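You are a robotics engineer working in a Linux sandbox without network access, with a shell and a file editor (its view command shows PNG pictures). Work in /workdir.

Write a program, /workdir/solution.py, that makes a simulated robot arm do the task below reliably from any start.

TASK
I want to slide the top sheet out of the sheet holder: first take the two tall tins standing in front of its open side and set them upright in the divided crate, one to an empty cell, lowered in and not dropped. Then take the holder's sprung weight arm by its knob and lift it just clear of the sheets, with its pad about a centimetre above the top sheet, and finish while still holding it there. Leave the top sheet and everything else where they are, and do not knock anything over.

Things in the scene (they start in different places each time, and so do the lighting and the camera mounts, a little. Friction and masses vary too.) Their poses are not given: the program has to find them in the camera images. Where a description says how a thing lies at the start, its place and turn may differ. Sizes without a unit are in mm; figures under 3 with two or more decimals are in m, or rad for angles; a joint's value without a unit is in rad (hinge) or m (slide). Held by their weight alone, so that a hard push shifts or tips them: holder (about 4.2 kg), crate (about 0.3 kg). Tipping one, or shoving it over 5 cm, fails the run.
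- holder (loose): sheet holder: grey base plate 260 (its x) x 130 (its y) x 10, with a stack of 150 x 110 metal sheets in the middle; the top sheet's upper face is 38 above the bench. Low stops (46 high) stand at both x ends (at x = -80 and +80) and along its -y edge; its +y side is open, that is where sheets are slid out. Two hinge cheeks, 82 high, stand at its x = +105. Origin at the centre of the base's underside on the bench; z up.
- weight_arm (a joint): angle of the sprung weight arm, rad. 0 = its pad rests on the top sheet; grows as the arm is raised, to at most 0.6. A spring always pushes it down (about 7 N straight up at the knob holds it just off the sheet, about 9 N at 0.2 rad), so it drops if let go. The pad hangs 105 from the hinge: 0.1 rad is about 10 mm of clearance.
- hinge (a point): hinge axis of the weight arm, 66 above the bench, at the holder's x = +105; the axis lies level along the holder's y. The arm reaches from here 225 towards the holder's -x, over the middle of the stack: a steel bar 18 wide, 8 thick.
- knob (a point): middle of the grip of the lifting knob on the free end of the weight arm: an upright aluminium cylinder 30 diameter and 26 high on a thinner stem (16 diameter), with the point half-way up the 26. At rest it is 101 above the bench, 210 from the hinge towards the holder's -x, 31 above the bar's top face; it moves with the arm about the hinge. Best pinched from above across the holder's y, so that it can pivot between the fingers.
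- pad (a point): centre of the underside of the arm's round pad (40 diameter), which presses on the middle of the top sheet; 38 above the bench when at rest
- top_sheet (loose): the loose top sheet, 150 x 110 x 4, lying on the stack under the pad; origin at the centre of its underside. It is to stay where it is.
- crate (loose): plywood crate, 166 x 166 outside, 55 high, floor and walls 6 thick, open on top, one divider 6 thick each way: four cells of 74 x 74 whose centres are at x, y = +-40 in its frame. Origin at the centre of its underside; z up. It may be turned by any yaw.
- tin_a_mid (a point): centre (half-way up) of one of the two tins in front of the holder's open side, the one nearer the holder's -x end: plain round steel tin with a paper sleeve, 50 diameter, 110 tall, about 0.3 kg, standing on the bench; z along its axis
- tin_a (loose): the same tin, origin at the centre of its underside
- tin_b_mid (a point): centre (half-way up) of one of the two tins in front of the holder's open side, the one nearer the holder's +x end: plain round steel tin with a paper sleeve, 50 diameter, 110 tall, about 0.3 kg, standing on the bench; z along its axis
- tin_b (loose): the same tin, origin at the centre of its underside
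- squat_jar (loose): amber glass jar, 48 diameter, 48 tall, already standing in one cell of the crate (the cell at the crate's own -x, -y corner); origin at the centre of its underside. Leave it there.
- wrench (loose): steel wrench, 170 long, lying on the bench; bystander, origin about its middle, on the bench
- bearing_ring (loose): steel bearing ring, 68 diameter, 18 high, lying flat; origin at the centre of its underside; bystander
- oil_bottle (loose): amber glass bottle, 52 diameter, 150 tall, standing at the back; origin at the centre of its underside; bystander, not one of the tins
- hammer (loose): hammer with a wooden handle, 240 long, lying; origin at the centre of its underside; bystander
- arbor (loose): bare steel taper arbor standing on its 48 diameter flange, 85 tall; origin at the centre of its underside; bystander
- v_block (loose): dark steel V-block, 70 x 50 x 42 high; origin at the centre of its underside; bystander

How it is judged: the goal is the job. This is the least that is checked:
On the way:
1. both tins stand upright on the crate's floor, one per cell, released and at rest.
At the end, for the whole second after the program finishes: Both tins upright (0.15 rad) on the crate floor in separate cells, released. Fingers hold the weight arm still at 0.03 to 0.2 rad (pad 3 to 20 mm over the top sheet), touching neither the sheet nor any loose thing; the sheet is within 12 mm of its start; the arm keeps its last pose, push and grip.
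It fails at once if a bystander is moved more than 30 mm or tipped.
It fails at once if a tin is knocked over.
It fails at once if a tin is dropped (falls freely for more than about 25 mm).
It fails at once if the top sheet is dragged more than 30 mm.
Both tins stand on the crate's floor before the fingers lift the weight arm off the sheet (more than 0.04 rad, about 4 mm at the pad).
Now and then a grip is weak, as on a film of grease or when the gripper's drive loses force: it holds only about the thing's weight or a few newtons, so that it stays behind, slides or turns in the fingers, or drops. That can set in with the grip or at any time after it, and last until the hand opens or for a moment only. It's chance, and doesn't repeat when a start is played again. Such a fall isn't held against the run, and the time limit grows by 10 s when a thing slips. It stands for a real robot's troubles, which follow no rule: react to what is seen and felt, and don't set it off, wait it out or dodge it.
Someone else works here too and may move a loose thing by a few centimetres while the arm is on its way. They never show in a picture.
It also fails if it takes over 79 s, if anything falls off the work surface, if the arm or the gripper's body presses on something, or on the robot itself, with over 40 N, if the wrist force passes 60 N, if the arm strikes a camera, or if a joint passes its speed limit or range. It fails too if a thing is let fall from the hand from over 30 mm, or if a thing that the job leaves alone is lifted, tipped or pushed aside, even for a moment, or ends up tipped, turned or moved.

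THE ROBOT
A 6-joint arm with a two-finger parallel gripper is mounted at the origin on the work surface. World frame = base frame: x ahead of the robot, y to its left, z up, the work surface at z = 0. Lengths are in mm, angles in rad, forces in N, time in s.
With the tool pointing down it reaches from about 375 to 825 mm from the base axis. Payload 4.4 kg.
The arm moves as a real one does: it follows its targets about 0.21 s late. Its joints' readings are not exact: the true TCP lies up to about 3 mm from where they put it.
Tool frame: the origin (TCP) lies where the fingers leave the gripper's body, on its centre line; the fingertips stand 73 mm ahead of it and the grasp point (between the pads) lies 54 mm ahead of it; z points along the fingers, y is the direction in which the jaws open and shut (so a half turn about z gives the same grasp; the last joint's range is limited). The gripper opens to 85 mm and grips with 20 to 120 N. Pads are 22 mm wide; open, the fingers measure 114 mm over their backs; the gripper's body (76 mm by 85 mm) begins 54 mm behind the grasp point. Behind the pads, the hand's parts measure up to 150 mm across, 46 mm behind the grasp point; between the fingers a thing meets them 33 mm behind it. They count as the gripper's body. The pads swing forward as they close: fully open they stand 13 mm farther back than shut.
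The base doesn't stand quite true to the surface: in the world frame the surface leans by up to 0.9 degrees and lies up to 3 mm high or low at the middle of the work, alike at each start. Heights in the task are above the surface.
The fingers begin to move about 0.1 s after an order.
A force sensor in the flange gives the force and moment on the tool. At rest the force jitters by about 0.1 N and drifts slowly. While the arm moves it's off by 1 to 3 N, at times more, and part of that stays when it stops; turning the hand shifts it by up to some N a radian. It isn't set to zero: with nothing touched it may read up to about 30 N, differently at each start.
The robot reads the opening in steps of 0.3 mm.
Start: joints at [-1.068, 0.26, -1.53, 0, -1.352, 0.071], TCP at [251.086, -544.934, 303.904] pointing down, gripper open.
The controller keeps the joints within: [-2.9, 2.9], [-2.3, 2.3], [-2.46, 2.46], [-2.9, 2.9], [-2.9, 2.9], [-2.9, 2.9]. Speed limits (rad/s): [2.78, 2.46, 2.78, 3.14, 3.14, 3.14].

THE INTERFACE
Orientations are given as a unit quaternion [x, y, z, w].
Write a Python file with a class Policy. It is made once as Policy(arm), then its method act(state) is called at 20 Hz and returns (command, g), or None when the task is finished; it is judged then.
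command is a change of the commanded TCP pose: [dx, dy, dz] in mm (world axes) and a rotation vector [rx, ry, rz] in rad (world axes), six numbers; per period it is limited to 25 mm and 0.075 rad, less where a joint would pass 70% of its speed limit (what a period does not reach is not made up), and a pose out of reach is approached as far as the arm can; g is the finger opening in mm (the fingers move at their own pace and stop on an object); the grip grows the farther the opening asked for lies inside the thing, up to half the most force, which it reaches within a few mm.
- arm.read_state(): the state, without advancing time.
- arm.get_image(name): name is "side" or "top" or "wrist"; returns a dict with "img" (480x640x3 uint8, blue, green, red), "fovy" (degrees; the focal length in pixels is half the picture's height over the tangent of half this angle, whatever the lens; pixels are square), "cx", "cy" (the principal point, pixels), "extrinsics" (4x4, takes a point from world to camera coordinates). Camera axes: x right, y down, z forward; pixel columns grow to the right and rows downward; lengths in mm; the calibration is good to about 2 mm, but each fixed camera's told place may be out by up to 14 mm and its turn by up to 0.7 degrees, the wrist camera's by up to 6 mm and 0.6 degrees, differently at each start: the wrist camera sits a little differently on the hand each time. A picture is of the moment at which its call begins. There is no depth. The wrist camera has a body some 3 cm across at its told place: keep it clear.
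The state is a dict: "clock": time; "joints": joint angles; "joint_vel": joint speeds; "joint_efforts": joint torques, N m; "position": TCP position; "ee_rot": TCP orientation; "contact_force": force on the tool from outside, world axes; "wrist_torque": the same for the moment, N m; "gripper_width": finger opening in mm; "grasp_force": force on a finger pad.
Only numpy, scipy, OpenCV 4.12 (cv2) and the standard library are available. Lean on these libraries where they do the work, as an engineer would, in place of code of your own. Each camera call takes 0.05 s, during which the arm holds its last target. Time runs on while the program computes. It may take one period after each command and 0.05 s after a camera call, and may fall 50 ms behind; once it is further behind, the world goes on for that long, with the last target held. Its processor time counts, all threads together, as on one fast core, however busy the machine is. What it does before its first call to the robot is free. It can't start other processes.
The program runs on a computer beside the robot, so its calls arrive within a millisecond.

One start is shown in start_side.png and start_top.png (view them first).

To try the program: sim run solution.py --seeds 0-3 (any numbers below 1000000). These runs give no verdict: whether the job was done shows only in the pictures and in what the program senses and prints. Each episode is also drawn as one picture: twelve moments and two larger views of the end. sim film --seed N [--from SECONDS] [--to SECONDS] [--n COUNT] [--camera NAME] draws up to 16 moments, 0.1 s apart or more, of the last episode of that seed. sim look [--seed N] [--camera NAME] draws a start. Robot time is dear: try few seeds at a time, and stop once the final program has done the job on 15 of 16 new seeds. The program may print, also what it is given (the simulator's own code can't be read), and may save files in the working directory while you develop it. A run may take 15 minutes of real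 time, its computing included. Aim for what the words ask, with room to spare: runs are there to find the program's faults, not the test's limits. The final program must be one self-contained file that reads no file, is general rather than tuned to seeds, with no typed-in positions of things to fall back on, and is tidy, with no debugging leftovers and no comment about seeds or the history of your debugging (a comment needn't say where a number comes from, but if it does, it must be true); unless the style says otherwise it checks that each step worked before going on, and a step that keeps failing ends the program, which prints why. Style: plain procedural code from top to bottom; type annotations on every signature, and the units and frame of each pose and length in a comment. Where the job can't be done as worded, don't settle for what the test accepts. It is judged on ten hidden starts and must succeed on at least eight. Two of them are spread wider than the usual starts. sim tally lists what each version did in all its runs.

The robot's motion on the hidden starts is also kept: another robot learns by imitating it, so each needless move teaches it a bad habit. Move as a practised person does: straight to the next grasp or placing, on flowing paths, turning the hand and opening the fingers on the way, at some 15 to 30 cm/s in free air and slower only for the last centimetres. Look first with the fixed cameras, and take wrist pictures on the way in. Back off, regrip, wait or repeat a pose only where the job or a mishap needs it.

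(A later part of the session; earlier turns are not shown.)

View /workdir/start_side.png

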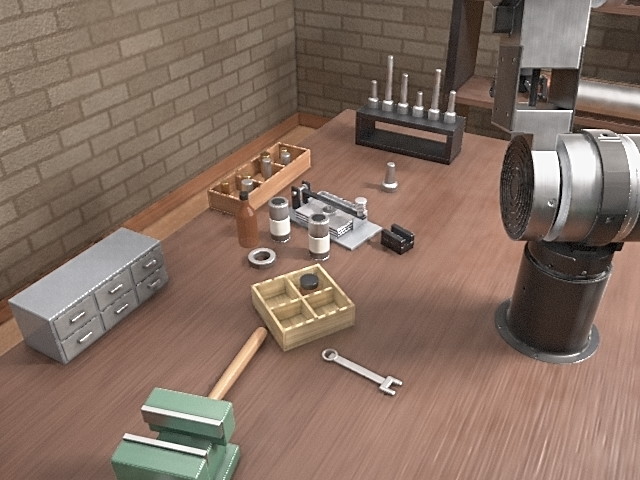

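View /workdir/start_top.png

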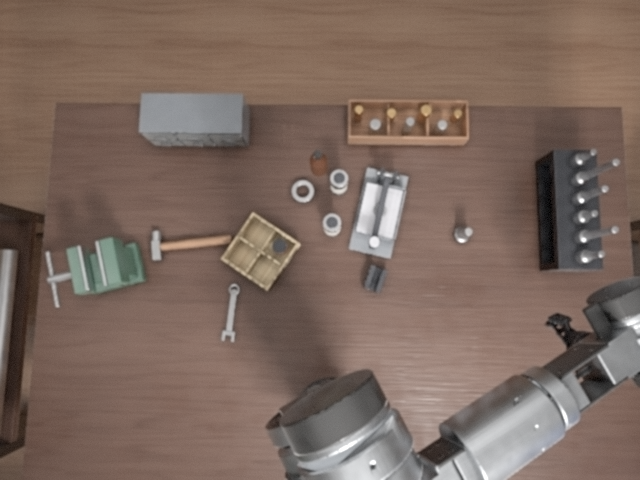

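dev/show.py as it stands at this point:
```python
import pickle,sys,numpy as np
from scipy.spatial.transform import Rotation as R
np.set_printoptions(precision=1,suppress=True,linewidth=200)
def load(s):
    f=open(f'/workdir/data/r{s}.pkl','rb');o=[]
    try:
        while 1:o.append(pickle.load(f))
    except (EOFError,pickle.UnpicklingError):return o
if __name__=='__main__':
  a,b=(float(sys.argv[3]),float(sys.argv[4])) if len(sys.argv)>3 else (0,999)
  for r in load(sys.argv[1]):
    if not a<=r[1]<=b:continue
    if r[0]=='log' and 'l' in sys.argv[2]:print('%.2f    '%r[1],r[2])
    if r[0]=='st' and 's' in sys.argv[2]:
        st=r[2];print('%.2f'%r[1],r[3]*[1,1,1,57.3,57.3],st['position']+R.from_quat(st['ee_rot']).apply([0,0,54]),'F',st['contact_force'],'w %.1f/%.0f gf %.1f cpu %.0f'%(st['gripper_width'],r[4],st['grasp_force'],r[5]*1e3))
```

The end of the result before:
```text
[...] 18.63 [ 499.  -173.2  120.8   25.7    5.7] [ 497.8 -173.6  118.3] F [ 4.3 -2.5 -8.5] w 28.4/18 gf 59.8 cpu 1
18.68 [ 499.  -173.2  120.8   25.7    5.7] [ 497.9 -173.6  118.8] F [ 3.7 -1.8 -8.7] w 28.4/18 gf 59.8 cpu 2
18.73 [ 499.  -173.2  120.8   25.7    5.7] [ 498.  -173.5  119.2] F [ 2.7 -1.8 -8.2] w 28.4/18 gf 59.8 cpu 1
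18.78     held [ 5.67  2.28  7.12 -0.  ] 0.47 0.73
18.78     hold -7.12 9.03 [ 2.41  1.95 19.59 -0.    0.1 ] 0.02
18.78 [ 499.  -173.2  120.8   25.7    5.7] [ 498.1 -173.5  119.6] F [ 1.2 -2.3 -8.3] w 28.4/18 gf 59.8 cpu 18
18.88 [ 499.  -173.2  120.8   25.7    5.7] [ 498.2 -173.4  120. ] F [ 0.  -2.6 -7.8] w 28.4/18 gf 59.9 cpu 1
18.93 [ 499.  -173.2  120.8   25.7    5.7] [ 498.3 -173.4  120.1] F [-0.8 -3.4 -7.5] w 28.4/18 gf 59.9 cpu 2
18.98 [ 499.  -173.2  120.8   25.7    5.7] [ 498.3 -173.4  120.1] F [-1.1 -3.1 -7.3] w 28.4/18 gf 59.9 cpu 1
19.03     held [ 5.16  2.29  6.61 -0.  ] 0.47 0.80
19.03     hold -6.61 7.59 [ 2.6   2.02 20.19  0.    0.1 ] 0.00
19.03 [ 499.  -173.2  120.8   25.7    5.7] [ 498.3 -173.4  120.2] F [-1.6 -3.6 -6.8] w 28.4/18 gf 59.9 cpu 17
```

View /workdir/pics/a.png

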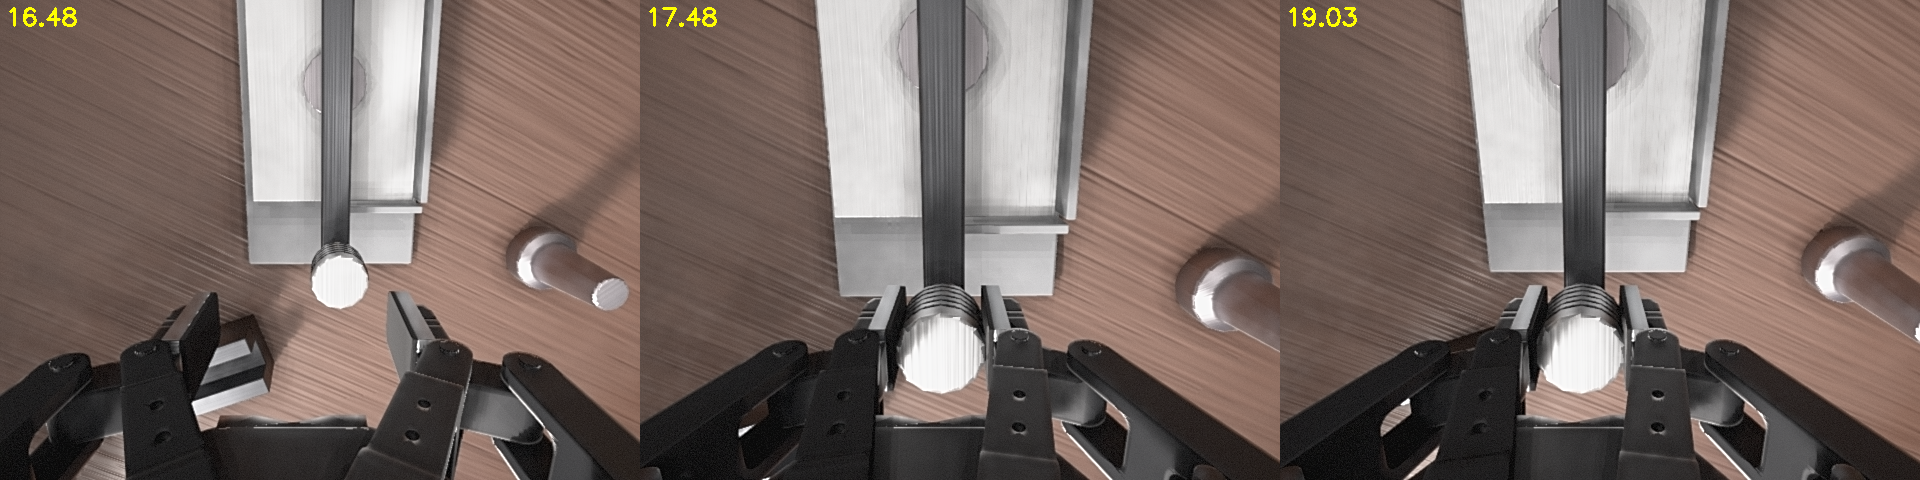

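```bash
cd /workdir; python3 dev/show.py 2 s 3.2 5.2 | cut -c1-120; python3 dev/show.py 0 s 10.8 12.8| cut -c1-120
```

```text
3.24 [499.3  -2.1  95.4   4.5   0. ] [502.3  -5.6 140.4] F [  0.2  -2.2 -10.3] w 84.9/85 gf 0.0 cpu 20
3.34 [499.3  -2.1  91.6   4.5   0. ] [503.9  -3.6 125.8] F [ 1.3 -1.7 -9.4] w 84.9/85 gf 0.0 cpu 1
3.39 [499.3  -2.1  89.3   4.5   0. ] [502.9  -3.2 118.5] F [-0.2 -1.8 -9.9] w 84.9/85 gf 0.0 cpu 1
3.44 [499.3  -2.1  87.7   4.5   0. ] [502.   -3.  111.6] F [-0.9 -1.2 -9.8] w 84.9/85 gf 0.0 cpu 1
3.49 [498.9  -1.9  85.7   4.5   0. ] [500.9  -2.9 105.2] F [ -0.9  -1.7 -10.3] w 84.9/85 gf 0.0 cpu 22
3.59 [498.9  -1.9  85.6   4.5   0. ] [499.1  -2.9  95.2] F [  0.1  -2.1 -10.3] w 84.9/85 gf 0.0 cpu 1
3.64 [498.9  -1.9  85.6   4.5   0. ] [498.8  -2.8  92.1] F [ -0.8  -1.8 -10. ] w 84.9/49 gf 0.0 cpu 3
3.69 [498.9  -1.9  85.6   4.5   0. ] [498.9  -2.7  90. ] F [ -0.4  -1.7 -10.2] w 84.9/49 gf 0.0 cpu 1
3.74 [498.9  -1.9  85.6   4.5   0. ] [499.1  -2.5  88.7] F [ -0.6  -1.7 -10.5] w 84.9/49 gf 0.0 cpu 1
3.79 [498.9  -1.9  85.6   4.5   0. ] [499.4  -2.4  88.1] F [ -0.7  -1.4 -10. ] w 79.4/49 gf 0.0 cpu 1
3.84 [498.9  -1.9  85.6   4.5   0. ] [499.6  -2.3  87.9] F [-0.9 -1.  -9.5] w 72.9/49 gf 0.0 cpu 1
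3.89 [498.9  -1.9  85.6   4.5   0. ] [499.7  -2.2  87.7] F [-0.5 -1.2 -9.8] w 65.8/49 gf 0.0 cpu 1
3.94 [498.9  -1.9  85.6   4.5   0. ] [499.8  -2.1  87.6] F [-0.1 -1.  -9.6] w 58.7/49 gf 0.0 cpu 1
3.99 [498.9  -1.9  85.6   4.5   0. ] [499.7  -2.1  87.4] F [ -0.4  -1.4 -10.2] w 51.1/49 gf 0.0 cpu 1
4.04 [498.9  -1.9  91.6   4.5   0. ] [499.7  -2.1  87.4] F [-1.6 -0.8  2.2] w 49.7/38 gf 12.3 cpu 21
4.14 [498.9  -1.9  96.1   4.5   0. ] [499.7  -2.1  87.4] F [-1.6 -1.5  1.6] w 49.7/38 gf 12.4 cpu 1
4.19 [498.9  -1.9 111.1   4.5   0. ] [499.7  -2.1  87.4] F [-1.5 -1.3  1.6] w 49.7/38 gf 12.4 cpu 23
4.29 [498.9  -1.9 120.1   4.5   0. ] [499.8  -2.1  87.7] F [-1.7 -1.7 -2.9] w 48.9/38 gf 60.5 cpu 2
4.34 [498.9  -1.9 138.5   4.5   0. ] [498.6  -2.1  88.4] F [  1.4  -1.1 -13.1] w 48.9/38 gf 62.2 cpu 26
4.44 [498.9  -1.9 146.2   4.5   0. ] [492.2  -2.7  94.2] F [ -1.2  -1.3 -14.5] w 48.9/38 gf 62.2 cpu 1
4.49 [498.6   4.1 158.1   4.5   0. ] [491.4  -2.8 100.5] F [ -1.8  -0.2 -14.5] w 48.9/38 gf 62.2 cpu 25
4.59 [498.3   8.6 162.6   4.5   0. ] [493.9  -2.5 119.7] F [ -0.7  -1.5 -13.5] w 48.9/38 gf 62.2 cpu 1
4.64 [498.   14.6 165.6   4.5   0. ] [496.1  -2.2 129.8] F [  0.2  -2.4 -12.2] w 48.9/38 gf 62.2 cpu 1
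4.69 [497.6  22.1 167.7   4.5   0. ] [497.5  -1.  139.2] F [ -0.1  -2.6 -11.7] w 48.9/38 gf 62.2 cpu 1
4.74 [496.2  43.  169.4   4.5   0. ] [498.1   1.4 147.5] F [ -0.   -2.5 -12.4] w 48.9/38 gf 62.2 cpu 43
4.84 [495.4  55.  169.4   4.5   0. ] [499.    9.8 160. ] F [ -0.1  -0.7 -12.6] w 48.9/38 gf 62.2 cpu 1
4.89 [494.5  67.4 169.4   4.5   0. ] [499.1  15.2 163.8] F [ -0.2  -3.6 -12.6] w 48.9/38 gf 62.2 cpu 1
4.94 [493.6  79.9 169.4   4.5   0. ] [498.7  22.4 166.1] F [  0.   -3.5 -12.7] w 48.9/38 gf 62.2 cpu 1
4.99 [491.7 104.7 169.4   4.5   0. ] [497.9  31.8 167.3] F [ -1.1  -2.8 -14.5] w 48.9/38 gf 62.2 cpu 46
5.09 [490.7 117.2 169.4   4.5   0. ] [495.8  54.  168.4] F [ -0.1  -2.  -14.7] w 48.9/38 gf 62.2 cpu 1
5.14 [489.8 129.7 169.4   4.5   0. ] [494.9  64.6 169.1] F [ -1.   -3.2 -13.2] w 48.9/38 gf 62.2 cpu 1
5.19 [488.8 142.1 169.4   4.5   0. ] [494.1  76.1 170.1] F [ -0.1  -2.6 -14. ] w 48.9/38 gf 62.2 cpu 1
10.84 [ 713.2 -125.3   90.1  -23.1    0. ] [ 713.  -123.7  134.5] F [  0.1   6.3 -12.8] w 84.9/85 gf 0.0 cpu 19
10.94 [ 713.2 -125.3   86.7  -23.1    0. ] [ 716.4 -124.9  120.1] F [  1.3   6.2 -12.5] w 84.9/85 gf 0.0 cpu 2
10.99 [ 713.2 -125.3   84.8  -23.1    0. ] [ 716.3 -125.1  113.1] F [  0.5   7.  -12.6] w 84.9/85 gf 0.0 cpu 1
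11.04 [ 713.2 -125.3   83.5  -23.1    0. ] [ 715.7 -125.1  106.3] F [  0.9   6.2 -11.7] w 84.9/85 gf 0.0 cpu 2
11.09 [ 712.8 -125.3   81.8  -23.1    0. ] [ 714.8 -125.2  100.1] F [  0.6   6.  -12.4] w 84.9/85 gf 0.0 cpu 21
11.19 [ 712.8 -125.3   81.8  -23.1    0. ] [ 713.1 -125.2   90.7] F [ -0.4   7.4 -13. ] w 84.9/85 gf 0.0 cpu 2
11.24 [ 712.8 -125.3   81.8  -23.1    0. ] [ 712.8 -125.4   88. ] F [ -0.    6.9 -12.8] w 84.9/49 gf 0.0 cpu 1
11.29 [ 712.8 -125.3   81.8  -23.1    0. ] [ 712.9 -125.5   86.2] F [ -0.4   6.5 -12.6] w 84.9/49 gf 0.0 cpu 1
11.34 [ 712.8 -125.3   81.8  -23.1    0. ] [ 713.2 -125.6   85.3] F [ -0.1   7.2 -12.7] w 84.9/49 gf 0.0 cpu 1
11.39 [ 712.8 -125.3   81.8  -23.1    0. ] [ 713.5 -125.7   84.8] F [  0.1   6.9 -12. ] w 79.4/49 gf 0.0 cpu 1
11.44 [ 712.8 -125.3   81.8  -23.1    0. ] [ 713.6 -125.8   84.6] F [  0.2   6.7 -12.5] w 72.9/49 gf 0.0 cpu 1
11.49 [ 712.8 -125.3   81.8  -23.1    0. ] [ 713.7 -125.8   84.5] F [  0.    7.  -12.3] w 65.8/49 gf 0.0 cpu 1
11.54 [ 712.8 -125.3   81.8  -23.1    0. ] [ 713.7 -125.9   84.3] F [  0.3   7.  -12.4] w 58.7/49 gf 0.0 cpu 1
11.59 [ 712.8 -125.3   81.8  -23.1    0. ] [ 713.7 -125.9   84.2] F [  0.3   7.2 -12. ] w 51.1/49 gf 0.0 cpu 1
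11.64 [ 712.8 -125.3   87.8  -23.1    0. ] [ 713.7 -125.9   84.3] F [-0.5  7.4 -1.7] w 49.7/38 gf 12.9 cpu 22
11.74 [ 712.8 -125.3   92.3  -23.1    0. ] [ 713.7 -125.9   84.2] F [-0.1  7.6 -1.9] w 49.7/38 gf 13.1 cpu 2
11.79 [ 712.8 -125.3  107.3  -23.1    0. ] [ 713.7 -125.9   84.2] F [ 0.2  7.6 -2.3] w 49.7/38 gf 13.1 cpu 21
11.89 [ 712.8 -125.3  116.3  -23.1    0. ] [ 713.8 -125.9   84.4] F [-1.6  8.7 17.4] w 48.9/38 gf 60.1 cpu 2
11.94 [ 712.8 -125.3  135.3  -23.1    0. ] [ 713.4 -125.8   84.5] F [ 5.9  7.5 -3.2] w 48.9/38 gf 60.0 cpu 26
12.04 [ 712.8 -125.3  144.8  -23.1    0. ] [ 707.9 -125.2   88.1] F [ -0.5   6.8 -17.7] w 48.9/38 gf 62.4 cpu 1
12.09 [ 712.8 -125.3  163.8  -23.1    0. ] [ 706.1 -125.    93. ] F [  0.6   7.1 -18.5] w 48.9/38 gf 62.5 cpu 25
12.19 [ 712.8 -125.3  173.3  -23.1    0. ] [ 707.3 -125.2  112.8] F [ -0.2   6.2 -17.1] w 48.9/38 gf 62.5 cpu 1
12.24 [ 712.8 -125.3  182.8  -23.1    0. ] [ 710.1 -125.5  125.7] F [  0.8   7.7 -17.1] w 48.9/38 gf 62.5 cpu 1
12.29 [ 712.8 -125.3  192.3  -23.1    0. ] [ 712.2 -125.7  139.1] F [  0.7   7.4 -16.9] w 48.9/38 gf 62.4 cpu 1
12.34 [ 712.8 -125.3  211.3  -23.1    0. ] [ 713.6 -125.9  152.1] F [  0.7   7.5 -15.6] w 48.9/38 gf 62.4 cpu 24
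12.44 [ 712.8 -125.3  220.8  -23.1    0. ] [ 714.8 -126.   174.7] F [ -0.6   7.9 -14.9] w 48.9/38 gf 62.4 cpu 2
12.49 [ 712.8 -125.3  229.4  -23.1    0. ] [ 714.9 -126.   183.8] F [  0.5   8.1 -16.1] w 48.9/38 gf 62.4 cpu 1
12.54 [ 712.  -124.1  237.   -23.1    0. ] [ 714.  -125.9  192.2] F [  0.3   7.5 -16.1] w 48.9/38 gf 62.4 cpu 2
12.59 [ 707.  -116.5  250.2  -23.1    0. ] [ 713.4 -125.9  200.8] F [ -0.5   7.7 -17. ] w 48.9/38 gf 62.4 cpu 43
12.69 [ 703.7 -111.5  255.3  -23.1    0. ] [ 713.4 -125.8  218.6] F [ -0.2   6.8 -16.1] w 48.9/38 gf 62.4 cpu 1
12.74 [ 699.6 -105.3  258.9  -23.1    0. ] [ 713.5 -125.9  226.6] F [  1.    6.6 -15.3] w 48.9/38 gf 62.4 cpu 1
12.79 [694.6 -97.8 261.5 -23.1   0. ] [ 712.4 -125.7  233.7] F [  0.5   6.3 -16.5] w 48.9/38 gf 62.4 cpu 1
```

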